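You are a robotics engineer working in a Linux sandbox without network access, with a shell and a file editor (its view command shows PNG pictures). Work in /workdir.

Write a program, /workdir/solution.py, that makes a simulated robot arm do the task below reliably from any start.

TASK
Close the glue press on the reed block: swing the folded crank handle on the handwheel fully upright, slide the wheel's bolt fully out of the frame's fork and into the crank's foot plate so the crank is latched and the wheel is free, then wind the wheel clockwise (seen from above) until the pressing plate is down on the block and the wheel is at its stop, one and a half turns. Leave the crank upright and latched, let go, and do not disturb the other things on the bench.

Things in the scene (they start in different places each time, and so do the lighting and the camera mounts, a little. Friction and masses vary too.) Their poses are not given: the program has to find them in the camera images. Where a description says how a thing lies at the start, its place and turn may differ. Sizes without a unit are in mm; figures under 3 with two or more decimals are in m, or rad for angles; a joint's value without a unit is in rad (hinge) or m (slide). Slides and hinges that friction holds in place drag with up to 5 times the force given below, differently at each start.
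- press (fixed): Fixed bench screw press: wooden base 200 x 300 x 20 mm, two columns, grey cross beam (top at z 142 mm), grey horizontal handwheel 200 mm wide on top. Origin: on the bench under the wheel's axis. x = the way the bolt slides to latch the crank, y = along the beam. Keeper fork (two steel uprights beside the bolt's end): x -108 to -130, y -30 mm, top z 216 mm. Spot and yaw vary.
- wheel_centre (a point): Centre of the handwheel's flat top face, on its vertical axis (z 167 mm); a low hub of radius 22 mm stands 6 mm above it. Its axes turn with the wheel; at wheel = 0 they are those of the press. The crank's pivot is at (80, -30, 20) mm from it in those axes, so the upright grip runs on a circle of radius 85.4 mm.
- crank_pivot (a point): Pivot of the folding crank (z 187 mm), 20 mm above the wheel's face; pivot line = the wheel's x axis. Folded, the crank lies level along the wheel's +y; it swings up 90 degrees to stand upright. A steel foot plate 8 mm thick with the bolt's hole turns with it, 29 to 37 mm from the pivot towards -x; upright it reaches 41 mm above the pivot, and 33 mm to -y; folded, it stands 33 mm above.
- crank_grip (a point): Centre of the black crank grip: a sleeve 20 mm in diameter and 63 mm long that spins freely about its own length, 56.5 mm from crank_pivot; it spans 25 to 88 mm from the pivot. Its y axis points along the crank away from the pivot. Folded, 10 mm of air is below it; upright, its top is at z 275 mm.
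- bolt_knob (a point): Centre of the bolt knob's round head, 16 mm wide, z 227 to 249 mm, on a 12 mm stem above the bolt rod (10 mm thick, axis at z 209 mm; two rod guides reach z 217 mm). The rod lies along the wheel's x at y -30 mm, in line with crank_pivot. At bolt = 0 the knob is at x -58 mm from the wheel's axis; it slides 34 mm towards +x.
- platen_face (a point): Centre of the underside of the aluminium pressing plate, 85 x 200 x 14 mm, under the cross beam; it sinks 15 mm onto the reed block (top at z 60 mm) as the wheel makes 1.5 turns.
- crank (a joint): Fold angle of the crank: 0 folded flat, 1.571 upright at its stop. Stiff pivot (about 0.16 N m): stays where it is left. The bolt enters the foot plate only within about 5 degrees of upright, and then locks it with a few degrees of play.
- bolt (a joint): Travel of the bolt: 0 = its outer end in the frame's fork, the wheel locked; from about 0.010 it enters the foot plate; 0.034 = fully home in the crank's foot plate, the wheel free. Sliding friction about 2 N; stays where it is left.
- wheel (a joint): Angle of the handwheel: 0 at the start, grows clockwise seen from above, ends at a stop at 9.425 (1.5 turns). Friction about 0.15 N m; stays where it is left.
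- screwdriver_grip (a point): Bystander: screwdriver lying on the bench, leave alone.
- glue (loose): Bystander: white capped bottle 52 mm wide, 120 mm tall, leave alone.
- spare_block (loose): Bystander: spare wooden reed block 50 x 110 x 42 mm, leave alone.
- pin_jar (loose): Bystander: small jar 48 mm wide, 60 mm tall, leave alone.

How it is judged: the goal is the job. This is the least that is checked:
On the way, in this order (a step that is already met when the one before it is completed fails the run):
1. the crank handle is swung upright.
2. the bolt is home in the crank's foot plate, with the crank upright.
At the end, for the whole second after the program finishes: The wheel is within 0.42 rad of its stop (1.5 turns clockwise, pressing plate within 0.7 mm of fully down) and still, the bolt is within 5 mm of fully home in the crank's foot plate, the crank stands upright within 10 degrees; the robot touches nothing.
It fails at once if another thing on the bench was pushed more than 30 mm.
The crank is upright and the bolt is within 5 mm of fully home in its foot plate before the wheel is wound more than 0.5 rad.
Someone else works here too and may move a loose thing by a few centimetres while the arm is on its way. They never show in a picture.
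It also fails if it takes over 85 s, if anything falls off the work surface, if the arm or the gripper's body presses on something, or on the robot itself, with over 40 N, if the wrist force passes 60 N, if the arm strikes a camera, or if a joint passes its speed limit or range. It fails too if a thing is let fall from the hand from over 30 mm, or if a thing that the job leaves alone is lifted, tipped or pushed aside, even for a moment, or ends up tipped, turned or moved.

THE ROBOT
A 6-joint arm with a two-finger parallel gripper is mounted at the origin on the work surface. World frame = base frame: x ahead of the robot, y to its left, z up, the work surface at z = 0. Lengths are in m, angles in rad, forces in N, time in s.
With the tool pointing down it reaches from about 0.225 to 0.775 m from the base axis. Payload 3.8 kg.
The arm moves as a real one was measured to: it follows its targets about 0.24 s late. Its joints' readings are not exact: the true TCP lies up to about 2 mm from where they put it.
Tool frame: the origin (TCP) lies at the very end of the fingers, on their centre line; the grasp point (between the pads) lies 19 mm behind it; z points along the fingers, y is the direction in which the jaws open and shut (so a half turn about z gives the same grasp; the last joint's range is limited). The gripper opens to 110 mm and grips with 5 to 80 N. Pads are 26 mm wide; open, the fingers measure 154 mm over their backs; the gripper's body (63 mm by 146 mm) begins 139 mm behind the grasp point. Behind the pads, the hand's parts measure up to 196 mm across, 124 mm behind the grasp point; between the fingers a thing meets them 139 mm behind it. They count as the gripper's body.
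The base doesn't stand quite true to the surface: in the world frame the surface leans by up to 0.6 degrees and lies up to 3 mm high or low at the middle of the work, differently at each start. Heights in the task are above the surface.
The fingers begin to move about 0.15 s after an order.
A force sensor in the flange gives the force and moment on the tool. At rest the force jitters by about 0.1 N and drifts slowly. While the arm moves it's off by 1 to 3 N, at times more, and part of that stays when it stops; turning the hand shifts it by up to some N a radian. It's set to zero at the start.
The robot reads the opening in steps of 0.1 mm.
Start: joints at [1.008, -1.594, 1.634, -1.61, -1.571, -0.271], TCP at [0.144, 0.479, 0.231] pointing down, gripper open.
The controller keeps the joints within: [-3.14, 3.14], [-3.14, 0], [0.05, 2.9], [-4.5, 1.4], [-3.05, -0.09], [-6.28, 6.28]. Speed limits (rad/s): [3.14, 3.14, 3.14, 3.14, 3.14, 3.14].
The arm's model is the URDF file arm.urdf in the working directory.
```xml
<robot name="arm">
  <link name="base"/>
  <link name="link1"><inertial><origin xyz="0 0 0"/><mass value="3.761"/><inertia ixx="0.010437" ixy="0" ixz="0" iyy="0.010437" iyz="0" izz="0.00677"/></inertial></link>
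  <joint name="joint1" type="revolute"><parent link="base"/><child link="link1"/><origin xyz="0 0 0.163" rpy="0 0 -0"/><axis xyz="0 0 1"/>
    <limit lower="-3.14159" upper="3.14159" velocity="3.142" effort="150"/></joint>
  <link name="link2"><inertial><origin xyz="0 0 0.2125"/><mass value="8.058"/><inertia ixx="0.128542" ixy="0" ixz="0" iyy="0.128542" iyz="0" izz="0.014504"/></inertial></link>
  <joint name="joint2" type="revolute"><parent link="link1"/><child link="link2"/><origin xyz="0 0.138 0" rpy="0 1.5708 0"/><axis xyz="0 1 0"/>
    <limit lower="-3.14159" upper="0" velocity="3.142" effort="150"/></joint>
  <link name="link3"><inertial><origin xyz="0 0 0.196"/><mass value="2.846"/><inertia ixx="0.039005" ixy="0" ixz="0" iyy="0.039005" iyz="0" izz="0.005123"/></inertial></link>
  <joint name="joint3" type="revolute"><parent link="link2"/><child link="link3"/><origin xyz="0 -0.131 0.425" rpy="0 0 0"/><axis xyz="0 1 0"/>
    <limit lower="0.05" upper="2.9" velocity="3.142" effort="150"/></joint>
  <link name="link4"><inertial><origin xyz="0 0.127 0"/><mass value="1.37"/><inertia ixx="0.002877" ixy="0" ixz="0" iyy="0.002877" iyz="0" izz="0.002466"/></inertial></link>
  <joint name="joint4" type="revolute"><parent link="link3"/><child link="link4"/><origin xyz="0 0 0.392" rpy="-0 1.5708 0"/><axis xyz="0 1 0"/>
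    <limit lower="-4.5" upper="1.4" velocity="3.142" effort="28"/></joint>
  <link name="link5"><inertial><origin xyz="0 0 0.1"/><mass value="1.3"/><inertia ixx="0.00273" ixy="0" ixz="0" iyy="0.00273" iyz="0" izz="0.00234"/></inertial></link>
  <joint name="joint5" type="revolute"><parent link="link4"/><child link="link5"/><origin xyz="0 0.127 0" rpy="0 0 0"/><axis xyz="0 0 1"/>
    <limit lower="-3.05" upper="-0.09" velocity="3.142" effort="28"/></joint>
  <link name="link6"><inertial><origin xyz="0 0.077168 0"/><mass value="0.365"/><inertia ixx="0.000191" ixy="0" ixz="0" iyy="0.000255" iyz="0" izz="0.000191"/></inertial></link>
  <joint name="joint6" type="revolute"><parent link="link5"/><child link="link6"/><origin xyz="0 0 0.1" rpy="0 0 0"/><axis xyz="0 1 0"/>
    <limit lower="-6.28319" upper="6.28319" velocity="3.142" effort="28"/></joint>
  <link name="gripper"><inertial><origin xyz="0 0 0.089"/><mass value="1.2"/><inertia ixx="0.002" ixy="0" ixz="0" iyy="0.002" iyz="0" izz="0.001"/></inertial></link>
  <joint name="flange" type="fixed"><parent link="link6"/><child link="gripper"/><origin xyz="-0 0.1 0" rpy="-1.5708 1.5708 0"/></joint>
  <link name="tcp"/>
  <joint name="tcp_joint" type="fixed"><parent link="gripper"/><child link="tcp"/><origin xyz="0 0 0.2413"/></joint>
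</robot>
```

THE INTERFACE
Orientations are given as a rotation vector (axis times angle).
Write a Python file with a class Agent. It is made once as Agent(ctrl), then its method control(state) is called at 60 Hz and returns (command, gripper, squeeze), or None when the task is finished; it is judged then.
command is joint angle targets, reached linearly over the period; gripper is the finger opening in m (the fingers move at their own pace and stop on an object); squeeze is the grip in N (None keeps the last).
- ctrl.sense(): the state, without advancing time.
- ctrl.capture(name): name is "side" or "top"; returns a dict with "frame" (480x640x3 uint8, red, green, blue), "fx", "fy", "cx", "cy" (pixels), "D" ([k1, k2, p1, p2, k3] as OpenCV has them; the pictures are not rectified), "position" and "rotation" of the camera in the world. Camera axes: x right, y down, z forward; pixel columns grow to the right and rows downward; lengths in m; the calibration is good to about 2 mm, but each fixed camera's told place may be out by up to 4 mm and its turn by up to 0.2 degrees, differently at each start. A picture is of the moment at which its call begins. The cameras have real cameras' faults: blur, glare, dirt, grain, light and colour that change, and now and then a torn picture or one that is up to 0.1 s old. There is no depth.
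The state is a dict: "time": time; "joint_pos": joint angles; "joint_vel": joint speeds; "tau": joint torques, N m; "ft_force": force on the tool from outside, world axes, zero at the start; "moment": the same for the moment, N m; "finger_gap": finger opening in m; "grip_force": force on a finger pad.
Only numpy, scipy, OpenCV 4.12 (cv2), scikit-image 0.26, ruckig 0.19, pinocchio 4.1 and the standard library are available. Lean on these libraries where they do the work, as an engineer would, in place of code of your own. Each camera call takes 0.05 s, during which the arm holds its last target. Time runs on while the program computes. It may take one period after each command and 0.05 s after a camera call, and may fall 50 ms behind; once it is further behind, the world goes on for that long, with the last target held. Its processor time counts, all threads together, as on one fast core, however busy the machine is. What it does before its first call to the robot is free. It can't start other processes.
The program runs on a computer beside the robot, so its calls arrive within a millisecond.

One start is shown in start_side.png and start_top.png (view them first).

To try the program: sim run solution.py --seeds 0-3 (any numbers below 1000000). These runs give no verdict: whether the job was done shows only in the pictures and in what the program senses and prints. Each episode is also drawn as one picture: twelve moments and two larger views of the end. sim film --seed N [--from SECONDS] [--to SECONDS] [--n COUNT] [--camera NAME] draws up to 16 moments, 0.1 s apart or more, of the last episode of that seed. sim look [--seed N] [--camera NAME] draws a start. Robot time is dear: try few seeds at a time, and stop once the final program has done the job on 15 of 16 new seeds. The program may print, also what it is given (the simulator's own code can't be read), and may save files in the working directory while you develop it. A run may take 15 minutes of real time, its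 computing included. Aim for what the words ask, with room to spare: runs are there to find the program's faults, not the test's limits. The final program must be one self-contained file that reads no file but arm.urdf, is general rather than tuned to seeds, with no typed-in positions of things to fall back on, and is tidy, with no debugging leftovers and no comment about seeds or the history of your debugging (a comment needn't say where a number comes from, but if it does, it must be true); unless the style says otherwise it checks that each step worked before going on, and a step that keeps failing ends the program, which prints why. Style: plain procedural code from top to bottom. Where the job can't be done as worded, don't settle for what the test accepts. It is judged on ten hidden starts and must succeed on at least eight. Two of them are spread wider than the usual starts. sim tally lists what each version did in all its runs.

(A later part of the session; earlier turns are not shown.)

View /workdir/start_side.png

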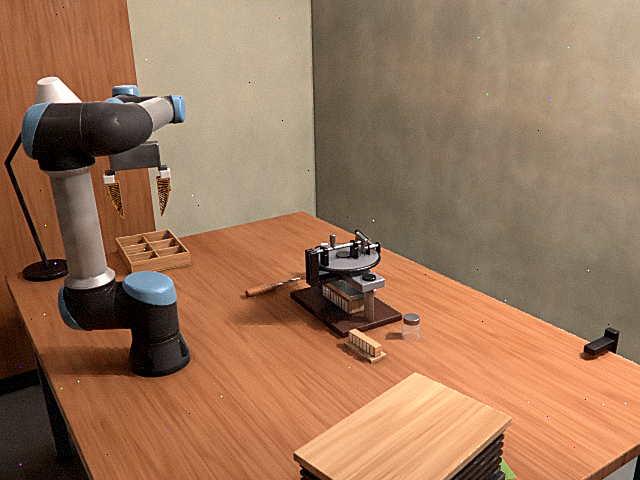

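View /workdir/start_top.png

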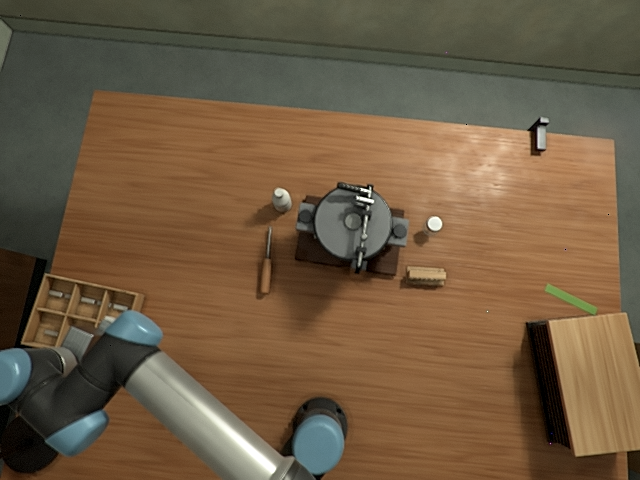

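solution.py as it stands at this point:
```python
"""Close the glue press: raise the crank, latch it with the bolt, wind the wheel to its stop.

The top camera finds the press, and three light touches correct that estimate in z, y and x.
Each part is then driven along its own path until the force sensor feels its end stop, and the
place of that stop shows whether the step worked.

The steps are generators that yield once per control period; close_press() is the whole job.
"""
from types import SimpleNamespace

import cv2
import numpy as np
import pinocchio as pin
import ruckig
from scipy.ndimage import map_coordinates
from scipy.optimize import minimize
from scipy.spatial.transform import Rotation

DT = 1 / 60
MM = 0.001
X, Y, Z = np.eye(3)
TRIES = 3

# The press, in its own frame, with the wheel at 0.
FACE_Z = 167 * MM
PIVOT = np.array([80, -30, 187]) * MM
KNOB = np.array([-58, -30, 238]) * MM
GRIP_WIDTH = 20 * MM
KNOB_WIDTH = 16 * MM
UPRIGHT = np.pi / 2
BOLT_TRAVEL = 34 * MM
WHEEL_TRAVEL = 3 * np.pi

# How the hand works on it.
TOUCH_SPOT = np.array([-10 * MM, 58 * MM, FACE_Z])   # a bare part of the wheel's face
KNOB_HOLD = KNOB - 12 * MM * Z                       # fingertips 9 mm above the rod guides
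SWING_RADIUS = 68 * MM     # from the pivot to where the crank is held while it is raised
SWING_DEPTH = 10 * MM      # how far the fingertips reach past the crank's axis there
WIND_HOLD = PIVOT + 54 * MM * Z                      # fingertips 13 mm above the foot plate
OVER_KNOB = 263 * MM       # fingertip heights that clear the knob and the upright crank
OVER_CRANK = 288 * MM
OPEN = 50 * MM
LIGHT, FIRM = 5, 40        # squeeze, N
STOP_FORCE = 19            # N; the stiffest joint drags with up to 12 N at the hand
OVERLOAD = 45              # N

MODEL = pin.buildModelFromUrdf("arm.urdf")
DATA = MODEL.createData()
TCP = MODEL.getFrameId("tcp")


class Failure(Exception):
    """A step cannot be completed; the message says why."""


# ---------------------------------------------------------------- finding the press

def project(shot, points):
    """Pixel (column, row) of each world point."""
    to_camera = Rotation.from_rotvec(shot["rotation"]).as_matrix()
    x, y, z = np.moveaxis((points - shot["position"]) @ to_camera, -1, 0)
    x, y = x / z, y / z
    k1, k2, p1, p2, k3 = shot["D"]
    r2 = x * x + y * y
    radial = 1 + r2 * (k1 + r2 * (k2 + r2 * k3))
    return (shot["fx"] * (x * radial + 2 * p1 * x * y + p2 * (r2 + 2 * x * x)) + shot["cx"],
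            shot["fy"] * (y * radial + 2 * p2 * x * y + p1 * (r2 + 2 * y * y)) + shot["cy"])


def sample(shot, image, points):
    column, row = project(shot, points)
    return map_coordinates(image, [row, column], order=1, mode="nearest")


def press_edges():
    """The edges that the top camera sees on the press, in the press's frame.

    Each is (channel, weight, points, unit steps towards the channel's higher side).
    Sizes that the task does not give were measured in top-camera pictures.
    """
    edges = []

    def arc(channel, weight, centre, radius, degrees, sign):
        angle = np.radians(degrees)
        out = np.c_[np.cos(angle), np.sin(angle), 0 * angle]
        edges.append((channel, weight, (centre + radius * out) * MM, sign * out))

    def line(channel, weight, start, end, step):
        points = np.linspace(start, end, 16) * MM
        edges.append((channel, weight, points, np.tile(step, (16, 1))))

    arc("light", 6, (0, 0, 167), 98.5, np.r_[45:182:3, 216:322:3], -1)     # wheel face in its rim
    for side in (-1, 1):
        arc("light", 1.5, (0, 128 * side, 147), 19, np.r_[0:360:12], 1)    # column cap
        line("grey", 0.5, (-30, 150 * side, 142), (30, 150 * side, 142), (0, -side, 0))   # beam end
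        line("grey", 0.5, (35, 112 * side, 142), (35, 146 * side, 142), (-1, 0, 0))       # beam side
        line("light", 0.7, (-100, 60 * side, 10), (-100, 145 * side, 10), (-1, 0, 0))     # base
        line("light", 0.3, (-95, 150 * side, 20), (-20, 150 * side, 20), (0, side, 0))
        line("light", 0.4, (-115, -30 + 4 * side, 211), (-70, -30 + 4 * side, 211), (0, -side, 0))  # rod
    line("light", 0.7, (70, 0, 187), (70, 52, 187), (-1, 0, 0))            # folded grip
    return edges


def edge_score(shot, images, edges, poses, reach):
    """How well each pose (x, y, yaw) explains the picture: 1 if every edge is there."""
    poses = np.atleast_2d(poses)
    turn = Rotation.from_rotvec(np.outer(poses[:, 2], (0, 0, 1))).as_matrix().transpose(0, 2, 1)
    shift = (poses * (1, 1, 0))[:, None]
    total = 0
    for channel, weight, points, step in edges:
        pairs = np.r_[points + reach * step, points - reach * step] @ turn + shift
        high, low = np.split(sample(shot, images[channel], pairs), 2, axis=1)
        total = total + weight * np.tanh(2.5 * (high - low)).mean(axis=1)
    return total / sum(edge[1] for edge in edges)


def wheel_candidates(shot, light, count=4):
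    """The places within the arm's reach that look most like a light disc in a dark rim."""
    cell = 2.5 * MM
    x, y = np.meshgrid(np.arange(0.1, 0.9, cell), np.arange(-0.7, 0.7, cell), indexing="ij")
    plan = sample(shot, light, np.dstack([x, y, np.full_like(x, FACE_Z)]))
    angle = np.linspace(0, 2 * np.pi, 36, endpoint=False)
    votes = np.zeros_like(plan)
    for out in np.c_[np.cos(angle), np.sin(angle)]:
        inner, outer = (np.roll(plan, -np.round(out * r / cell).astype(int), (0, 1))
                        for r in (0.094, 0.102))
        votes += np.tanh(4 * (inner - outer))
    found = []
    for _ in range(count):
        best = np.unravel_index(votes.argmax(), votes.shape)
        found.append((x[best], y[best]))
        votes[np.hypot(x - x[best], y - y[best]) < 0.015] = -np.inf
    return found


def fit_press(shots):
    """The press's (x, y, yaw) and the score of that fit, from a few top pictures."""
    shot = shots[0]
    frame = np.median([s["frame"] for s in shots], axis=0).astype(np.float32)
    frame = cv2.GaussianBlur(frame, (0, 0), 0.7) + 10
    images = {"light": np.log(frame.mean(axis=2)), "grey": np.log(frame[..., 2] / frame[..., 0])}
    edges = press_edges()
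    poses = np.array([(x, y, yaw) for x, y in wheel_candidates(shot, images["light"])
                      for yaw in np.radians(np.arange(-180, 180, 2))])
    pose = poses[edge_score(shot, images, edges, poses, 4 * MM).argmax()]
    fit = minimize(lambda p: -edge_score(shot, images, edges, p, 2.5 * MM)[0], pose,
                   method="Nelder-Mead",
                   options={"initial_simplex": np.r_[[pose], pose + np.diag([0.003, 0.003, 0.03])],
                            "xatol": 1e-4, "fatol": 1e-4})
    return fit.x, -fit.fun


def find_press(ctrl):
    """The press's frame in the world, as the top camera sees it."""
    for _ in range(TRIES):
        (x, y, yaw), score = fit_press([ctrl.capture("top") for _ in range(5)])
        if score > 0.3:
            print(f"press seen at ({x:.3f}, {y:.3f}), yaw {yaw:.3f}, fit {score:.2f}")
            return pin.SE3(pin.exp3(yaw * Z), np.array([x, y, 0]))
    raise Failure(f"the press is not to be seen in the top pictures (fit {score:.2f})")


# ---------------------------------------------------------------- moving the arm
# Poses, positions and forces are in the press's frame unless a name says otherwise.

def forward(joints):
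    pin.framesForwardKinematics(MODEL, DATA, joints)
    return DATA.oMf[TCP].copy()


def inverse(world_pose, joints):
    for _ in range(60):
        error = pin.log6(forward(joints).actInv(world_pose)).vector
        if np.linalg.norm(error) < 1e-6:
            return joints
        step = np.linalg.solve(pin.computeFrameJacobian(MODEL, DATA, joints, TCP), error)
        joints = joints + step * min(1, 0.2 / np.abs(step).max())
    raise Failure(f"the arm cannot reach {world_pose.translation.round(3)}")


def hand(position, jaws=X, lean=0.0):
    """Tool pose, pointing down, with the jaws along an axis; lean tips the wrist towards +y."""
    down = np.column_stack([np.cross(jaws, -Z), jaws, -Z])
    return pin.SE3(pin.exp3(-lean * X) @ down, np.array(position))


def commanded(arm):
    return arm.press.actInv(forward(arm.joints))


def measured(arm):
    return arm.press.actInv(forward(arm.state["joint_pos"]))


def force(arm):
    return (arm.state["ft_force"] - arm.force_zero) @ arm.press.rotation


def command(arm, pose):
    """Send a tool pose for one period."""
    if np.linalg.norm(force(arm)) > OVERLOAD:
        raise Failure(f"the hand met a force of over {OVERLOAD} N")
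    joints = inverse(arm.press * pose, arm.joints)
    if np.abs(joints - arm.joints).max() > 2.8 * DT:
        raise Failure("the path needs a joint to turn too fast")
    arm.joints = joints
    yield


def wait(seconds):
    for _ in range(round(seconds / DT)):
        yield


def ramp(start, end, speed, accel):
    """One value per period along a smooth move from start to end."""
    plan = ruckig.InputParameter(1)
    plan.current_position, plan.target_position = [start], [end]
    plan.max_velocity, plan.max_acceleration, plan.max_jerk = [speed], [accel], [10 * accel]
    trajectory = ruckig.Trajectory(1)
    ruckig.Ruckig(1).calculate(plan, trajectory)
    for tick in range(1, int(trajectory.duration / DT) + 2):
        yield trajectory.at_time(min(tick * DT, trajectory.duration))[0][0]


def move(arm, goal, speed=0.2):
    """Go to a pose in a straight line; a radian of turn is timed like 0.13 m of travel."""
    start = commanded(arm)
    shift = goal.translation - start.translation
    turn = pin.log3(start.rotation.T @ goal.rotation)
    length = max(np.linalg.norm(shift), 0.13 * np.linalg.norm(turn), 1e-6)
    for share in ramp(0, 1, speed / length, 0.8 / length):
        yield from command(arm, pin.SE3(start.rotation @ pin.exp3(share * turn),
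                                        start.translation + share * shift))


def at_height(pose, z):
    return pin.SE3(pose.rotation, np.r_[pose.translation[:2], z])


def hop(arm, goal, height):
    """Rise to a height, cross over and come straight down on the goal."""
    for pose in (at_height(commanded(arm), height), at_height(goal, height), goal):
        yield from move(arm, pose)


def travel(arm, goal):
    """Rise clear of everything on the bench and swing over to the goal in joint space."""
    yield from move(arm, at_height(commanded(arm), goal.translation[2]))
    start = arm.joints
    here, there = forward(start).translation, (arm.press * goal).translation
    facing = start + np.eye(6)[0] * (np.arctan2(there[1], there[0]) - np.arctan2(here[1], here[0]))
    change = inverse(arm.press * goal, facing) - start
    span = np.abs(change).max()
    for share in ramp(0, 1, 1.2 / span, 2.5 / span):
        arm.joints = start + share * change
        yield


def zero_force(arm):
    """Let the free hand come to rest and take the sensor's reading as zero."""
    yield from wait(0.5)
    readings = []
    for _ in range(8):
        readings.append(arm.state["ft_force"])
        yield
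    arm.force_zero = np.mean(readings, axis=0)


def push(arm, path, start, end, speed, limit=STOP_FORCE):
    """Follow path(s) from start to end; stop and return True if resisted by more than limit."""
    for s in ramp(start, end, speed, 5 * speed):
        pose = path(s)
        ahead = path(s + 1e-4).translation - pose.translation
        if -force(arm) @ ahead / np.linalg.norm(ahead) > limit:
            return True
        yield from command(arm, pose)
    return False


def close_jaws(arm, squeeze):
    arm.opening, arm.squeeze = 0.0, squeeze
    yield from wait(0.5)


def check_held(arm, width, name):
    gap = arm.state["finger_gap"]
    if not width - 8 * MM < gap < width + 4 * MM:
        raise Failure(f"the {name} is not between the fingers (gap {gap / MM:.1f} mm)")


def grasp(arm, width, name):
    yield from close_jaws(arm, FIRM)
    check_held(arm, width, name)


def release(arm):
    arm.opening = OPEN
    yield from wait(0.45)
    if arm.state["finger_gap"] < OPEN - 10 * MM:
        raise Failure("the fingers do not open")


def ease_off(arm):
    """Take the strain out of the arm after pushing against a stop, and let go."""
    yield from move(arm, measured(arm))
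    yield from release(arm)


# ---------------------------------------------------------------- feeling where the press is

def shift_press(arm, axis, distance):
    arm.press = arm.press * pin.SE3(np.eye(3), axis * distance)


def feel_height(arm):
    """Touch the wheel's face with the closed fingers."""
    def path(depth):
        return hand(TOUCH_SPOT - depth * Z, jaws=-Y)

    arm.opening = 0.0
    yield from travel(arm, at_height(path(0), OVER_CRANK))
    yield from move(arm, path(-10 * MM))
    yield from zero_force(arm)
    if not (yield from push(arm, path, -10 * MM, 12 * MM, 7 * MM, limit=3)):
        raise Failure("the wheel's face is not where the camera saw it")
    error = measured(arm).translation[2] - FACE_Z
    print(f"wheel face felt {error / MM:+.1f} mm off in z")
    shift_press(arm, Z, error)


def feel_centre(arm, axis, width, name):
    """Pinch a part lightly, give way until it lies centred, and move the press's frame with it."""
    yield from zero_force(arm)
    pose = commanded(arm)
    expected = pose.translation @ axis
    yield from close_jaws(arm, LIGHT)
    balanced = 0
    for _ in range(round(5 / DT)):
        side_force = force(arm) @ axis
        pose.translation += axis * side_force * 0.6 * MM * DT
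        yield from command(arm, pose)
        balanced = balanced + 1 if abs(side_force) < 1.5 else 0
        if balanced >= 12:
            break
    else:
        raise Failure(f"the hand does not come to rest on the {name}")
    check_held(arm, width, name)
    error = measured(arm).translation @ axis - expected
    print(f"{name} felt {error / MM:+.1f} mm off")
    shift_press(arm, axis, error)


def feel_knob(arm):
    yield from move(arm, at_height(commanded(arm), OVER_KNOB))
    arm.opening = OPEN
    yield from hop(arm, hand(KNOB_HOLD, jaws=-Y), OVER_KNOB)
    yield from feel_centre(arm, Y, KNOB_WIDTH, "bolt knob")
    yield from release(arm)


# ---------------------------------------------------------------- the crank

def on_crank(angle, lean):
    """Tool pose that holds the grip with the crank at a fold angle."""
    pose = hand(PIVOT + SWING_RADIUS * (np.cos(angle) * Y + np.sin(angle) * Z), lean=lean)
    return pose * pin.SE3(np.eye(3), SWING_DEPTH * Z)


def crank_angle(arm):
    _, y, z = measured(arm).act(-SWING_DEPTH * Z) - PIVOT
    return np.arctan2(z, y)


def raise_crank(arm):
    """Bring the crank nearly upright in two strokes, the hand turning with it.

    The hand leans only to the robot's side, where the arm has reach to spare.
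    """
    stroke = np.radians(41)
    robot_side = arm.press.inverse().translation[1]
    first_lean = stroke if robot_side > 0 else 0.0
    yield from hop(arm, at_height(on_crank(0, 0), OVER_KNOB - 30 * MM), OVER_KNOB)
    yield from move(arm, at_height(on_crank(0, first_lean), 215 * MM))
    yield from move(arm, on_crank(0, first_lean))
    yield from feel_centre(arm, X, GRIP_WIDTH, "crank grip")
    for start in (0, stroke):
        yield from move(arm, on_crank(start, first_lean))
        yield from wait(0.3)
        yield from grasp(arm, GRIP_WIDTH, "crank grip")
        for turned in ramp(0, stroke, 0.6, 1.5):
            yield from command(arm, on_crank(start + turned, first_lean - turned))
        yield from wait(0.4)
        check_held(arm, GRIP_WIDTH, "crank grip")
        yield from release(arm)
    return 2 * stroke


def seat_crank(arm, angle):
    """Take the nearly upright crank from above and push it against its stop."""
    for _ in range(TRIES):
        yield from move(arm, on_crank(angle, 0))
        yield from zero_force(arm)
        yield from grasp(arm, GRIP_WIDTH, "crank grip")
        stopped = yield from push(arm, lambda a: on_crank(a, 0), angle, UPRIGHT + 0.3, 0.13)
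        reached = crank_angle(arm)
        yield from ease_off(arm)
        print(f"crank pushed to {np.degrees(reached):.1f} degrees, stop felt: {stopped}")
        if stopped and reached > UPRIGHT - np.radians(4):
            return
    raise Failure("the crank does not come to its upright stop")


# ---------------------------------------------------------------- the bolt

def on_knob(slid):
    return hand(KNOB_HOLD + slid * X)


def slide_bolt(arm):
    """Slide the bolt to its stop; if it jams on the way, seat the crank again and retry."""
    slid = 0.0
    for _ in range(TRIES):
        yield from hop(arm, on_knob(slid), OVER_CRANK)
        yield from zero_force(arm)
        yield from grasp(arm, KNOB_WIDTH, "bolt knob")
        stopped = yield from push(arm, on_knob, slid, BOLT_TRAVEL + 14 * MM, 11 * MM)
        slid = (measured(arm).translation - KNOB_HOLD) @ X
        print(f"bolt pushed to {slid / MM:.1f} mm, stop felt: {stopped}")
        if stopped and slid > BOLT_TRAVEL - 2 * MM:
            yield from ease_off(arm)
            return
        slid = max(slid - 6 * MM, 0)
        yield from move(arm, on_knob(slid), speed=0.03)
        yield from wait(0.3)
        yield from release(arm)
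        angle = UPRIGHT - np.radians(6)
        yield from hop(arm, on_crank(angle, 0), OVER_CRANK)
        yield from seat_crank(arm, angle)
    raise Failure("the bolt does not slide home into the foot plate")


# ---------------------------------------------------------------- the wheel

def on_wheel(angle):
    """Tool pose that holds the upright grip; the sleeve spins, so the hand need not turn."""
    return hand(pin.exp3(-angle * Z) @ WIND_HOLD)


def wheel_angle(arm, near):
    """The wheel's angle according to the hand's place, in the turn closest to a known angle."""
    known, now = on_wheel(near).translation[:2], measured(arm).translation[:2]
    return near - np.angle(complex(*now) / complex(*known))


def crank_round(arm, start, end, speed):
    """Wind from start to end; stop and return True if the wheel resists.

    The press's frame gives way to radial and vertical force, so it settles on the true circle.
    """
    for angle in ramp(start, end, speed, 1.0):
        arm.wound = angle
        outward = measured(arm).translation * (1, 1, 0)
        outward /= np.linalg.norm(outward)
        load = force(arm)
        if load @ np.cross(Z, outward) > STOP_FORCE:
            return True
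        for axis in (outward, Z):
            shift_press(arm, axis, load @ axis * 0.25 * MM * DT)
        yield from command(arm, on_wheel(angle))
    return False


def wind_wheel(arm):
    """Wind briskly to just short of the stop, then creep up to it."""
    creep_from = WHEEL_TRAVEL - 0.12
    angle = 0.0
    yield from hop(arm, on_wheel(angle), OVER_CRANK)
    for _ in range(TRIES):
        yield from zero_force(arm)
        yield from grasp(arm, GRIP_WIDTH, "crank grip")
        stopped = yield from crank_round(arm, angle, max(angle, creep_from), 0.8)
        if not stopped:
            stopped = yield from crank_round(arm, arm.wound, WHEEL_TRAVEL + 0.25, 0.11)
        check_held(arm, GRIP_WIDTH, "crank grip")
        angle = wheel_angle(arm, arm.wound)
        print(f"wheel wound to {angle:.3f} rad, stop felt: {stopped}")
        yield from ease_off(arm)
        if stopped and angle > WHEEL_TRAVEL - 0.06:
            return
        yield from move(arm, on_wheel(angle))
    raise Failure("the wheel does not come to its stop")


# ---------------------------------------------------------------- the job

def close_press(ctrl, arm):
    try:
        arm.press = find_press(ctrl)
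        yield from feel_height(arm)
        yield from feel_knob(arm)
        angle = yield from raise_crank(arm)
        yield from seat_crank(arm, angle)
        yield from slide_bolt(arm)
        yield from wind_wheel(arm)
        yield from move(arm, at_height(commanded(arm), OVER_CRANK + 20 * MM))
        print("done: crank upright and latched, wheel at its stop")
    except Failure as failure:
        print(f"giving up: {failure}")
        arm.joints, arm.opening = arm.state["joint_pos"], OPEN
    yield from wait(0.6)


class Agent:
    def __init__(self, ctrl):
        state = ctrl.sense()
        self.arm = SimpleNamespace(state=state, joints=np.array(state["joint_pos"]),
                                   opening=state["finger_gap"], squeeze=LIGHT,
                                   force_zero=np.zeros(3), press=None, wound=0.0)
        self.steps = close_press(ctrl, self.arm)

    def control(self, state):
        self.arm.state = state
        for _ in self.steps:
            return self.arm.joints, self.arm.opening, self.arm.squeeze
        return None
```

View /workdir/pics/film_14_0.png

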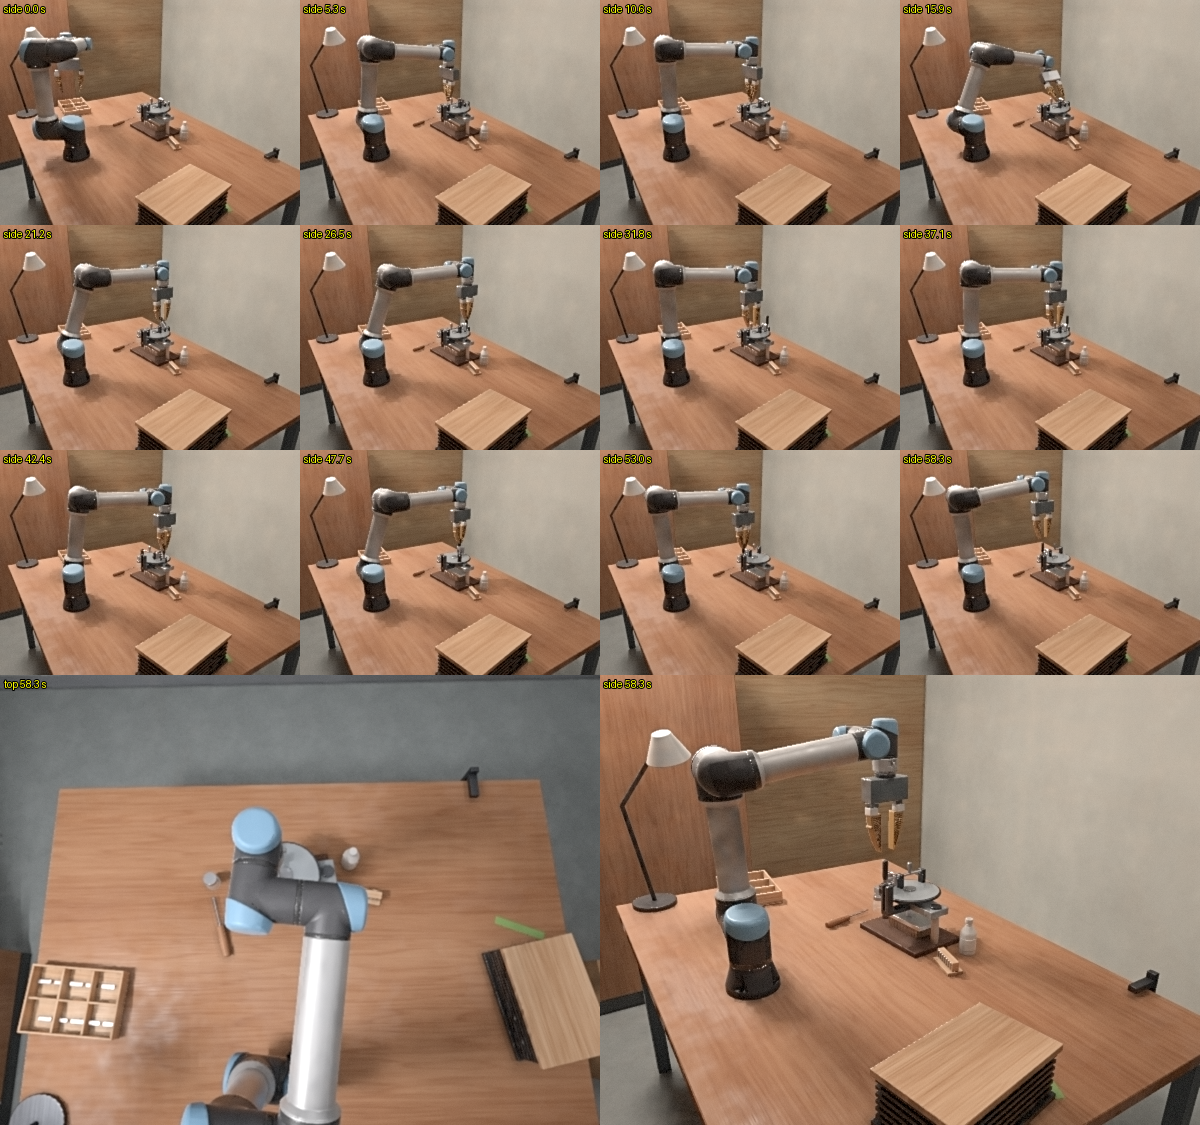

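```bash
cd /workdir; python - <<'E'
s=open('solution.py').read()
def rep(a,b):
    global s
    assert s.count(a)==1,a
    s=s.replace(a,b)
rep('''    """Send a tool pose for one period."""''','''    """Send the next tool pose of a path: in one period, or more if a joint would be too fast."""''')
rep('''    joints = inverse(arm.press * pose, arm.joints)
    if np.abs(joints - arm.joints).max() > 2.8 * DT:
        raise Failure("the path needs a joint to turn too fast")
    arm.joints = joints
    yield
''','''    change = inverse(arm.press * pose, arm.joints) - arm.joints
    periods = int(np.abs(change).max() / (JOINT_SPEED * DT)) + 1
    for _ in range(periods):
        arm.joints = arm.joints + change / periods
        yield
''')
rep('''OVERLOAD = 45              # N
''','''OVERLOAD = 45              # N
JOINT_SPEED = 2.2          # rad/s
''')
rep("STOP_FORCE = 19 ","STOP_FORCE = 20 ")
a=s.index('def raise_crank');b=s.index('# ---------------------------------------------------------------- the bolt')
s=s[:a]+'''def crank_stroke(arm, start, end):
    """Path over the fold angle on which the hand turns with the crank, so nothing slips.

    Between start and end the hand leans only to the robot's side, where the arm has reach to spare.
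    """
    robot_on_plus_y = arm.press.inverse().translation[1] > 0
    vertical_at = end if robot_on_plus_y else start
    return lambda angle: on_crank(angle, lean=vertical_at - angle)


def raise_crank(arm):
    """Bring the folded crank nearly upright in two strokes."""
    half = NEARLY_UPRIGHT / 2
    yield from hop(arm, crank_stroke(arm, 0, half)(0), OVER_KNOB)
    yield from feel_centre(arm, X, GRIP_WIDTH, "crank grip")
    for start, end in ((0, half), (half, NEARLY_UPRIGHT)):
        path = crank_stroke(arm, start, end)
        yield from move(arm, path(start))
        yield from wait(0.3)
        yield from grasp(arm, GRIP_WIDTH, "crank grip")
        for angle in ramp(start, end, 0.6, 1.5):
            yield from command(arm, path(angle))
        yield from wait(0.4)
        check_held(arm, GRIP_WIDTH, "crank grip")
        yield from release(arm)


def seat_crank(arm):
    """Take the nearly upright crank and push it against its stop."""
    path = crank_stroke(arm, NEARLY_UPRIGHT, UPRIGHT)
    for _ in range(TRIES):
        yield from move(arm, path(NEARLY_UPRIGHT))
        yield from zero_force(arm)
        yield from grasp(arm, GRIP_WIDTH, "crank grip")
        stopped = yield from push(arm, path, NEARLY_UPRIGHT, UPRIGHT + 0.25, 0.13)
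        reached = crank_angle(arm)
        print(f"crank pushed to {np.degrees(reached):.1f} degrees, stop felt: {stopped}")
        yield from ease_off(arm)
        if stopped and reached > UPRIGHT - np.radians(3):
            return
    raise Failure("the crank does not come to its upright stop")


'''+s[b:]
rep('''SWING_RADIUS =''','''NEARLY_UPRIGHT = np.radians(82)
SWING_RADIUS =''')
rep('''        angle = UPRIGHT - np.radians(6)
        yield from hop(arm, on_crank(angle, 0), OVER_CRANK)
        yield from seat_crank(arm, angle)
''','''        yield from hop(arm, on_crank(NEARLY_UPRIGHT, lean=0), OVER_CRANK)
        yield from seat_crank(arm)
''')
rep('''        angle = yield from raise_crank(arm)
        yield from seat_crank(arm, angle)
''','''        yield from raise_crank(arm)
        yield from seat_crank(arm)
''')
rep("14 * MM, 11 * MM)","14 * MM, 10 * MM)")
rep('''"""Wind from start to end; stop and return True if the wheel resists.
''','''"""Wind from start to end, or until the wheel resists; return (resisted, last angle sent).
''')
rep("        arm.wound = angle\n","")
rep('''STOP_FORCE:
            return True
        for axis''','''STOP_FORCE:
            return True, angle
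        for axis''')
rep('''on_wheel(angle))
    return False''','''on_wheel(angle))
    return False, end''')
rep("stopped = yield from crank_round(arm, angle, max","stopped, angle = yield from crank_round(arm, angle, max")
rep("stopped = yield from crank_round(arm, arm.wound,","stopped, angle = yield from crank_round(arm, angle,")
rep("wheel_angle(arm, arm.wound)","wheel_angle(arm, near=angle)")
rep(", wound=0.0","")
open('solution.py','w').write(s)
E
cat > dev/mock.py <<'E'
# kinematic dry run: reach, joint range, joint speed and time over wide press poses
import sys,io,contextlib;sys.path.insert(0,'.')
import numpy as np,pinocchio as pin,solution as S
S.check_held=lambda *a:None
def push(arm,path,start,end,speed,limit=20):
    stop={12e-3:1e-3,S.UPRIGHT+.25:S.UPRIGHT+.12}.get(round(end,9) if end<.02 else end,.037)
    for s in S.ramp(start,stop,speed,5*speed): yield from S.command(arm,path(s))
    return True
S.push=push
cr=S.crank_round
def crank_round(arm,a,b,v):
    r=yield from cr(arm,a,min(b,9.48),v);return b>9.5,r[1]
S.crank_round=crank_round
lo=np.array([-3.14,-3.14,.05,-4.5,-3.05,-6.28]);hi=np.array([3.14,0,2.9,1.4,-.09,6.28])
for r in(.38,.45,.62,.66,.68):
 for b in(-35,35):
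  row=[]
  for off in(-60,-35,-5,5,35,60):
    B=np.radians(b);P=pin.SE3(pin.exp3(np.radians(b+off)*S.Z),np.array([r*np.cos(B),r*np.sin(B),0]));S.find_press=lambda c:P
    st=dict(joint_pos=np.array([1.008,-1.594,1.634,-1.61,-1.571,-.271]),finger_gap=.05,ft_force=np.zeros(3))
    class C: sense=lambda s:st
    a=S.Agent(C());Q=[];o=io.StringIO()
    with contextlib.redirect_stdout(o):
        while (c:=a.control(st)) is not None: st['joint_pos']=c[0];Q.append(c[0])
    Q=np.array(Q);row.append('%s %2.0fs m%.2f v%.1f'%('ok ' if 'done' in o.getvalue() else 'BAD',len(Q)/60,min((Q-lo).min(),(hi-Q).min()),abs(np.diff(Q,axis=0)).max()*60))
  print(r,b,' | '.join(row))
E
python dev/mock.py
```

```text
0.38 -35 ok  54s m0.67 v1.7 | ok  54s m0.80 v1.5 | ok  55s m0.74 v1.3 | ok  55s m0.77 v1.6 | ok  54s m0.70 v1.6 | ok  54s m0.44 v1.8
0.38 35 ok  54s m0.67 v1.7 | ok  54s m0.80 v1.5 | ok  55s m0.74 v1.3 | ok  55s m0.77 v1.6 | ok  54s m0.70 v1.6 | ok  54s m0.44 v1.8
0.45 -35 ok  54s m0.73 v1.7 | ok  54s m0.78 v1.6 | ok  55s m0.83 v1.4 | ok  55s m0.77 v1.6 | ok  54s m0.80 v1.5 | ok  54s m0.54 v1.9
0.45 35 ok  54s m0.73 v1.7 | ok  54s m0.78 v1.6 | ok  55s m0.83 v1.4 | ok  55s m0.77 v1.6 | ok  54s m0.80 v1.5 | ok  54s m0.54 v1.9
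0.62 -35 ok  54s m0.83 v1.6 | ok  54s m0.77 v1.6 | ok  55s m0.78 v1.5 | ok  55s m0.71 v1.6 | ok  54s m0.57 v1.5 | ok  54s m0.58 v2.2
0.62 35 ok  54s m0.83 v1.6 | ok  54s m0.77 v1.6 | ok  55s m0.78 v1.5 | ok  55s m0.71 v1.6 | ok  54s m0.57 v1.5 | ok  54s m0.58 v2.2
0.66 -35 ok  54s m0.69 v1.8 | ok  54s m0.61 v1.6 | ok  55s m0.56 v1.5 | ok  55s m0.46 v1.6 | ok  54s m0.21 v1.5 | ok  54s m0.21 v2.2
0.66 35 ok  54s m0.69 v1.8 | ok  54s m0.61 v1.6 | ok  55s m0.56 v1.5 | ok  55s m0.46 v1.6 | ok  54s m0.21 v1.5 | ok  54s m0.21 v2.2
0.68 -35 ok  54s m0.56 v1.9 | ok  54s m0.47 v1.6 | ok  55s m0.40 v1.5 | ok  55s m0.26 v1.6 | BAD 28s m0.06 v1.8 | BAD 28s m0.01 v2.2
0.68 35 ok  54s m0.56 v1.9 | ok  54s m0.47 v1.6 | ok  55s m0.40 v1.5 | ok  55s m0.26 v1.6 | BAD 28s m0.06 v1.8 | BAD 28s m0.01 v2.2
```

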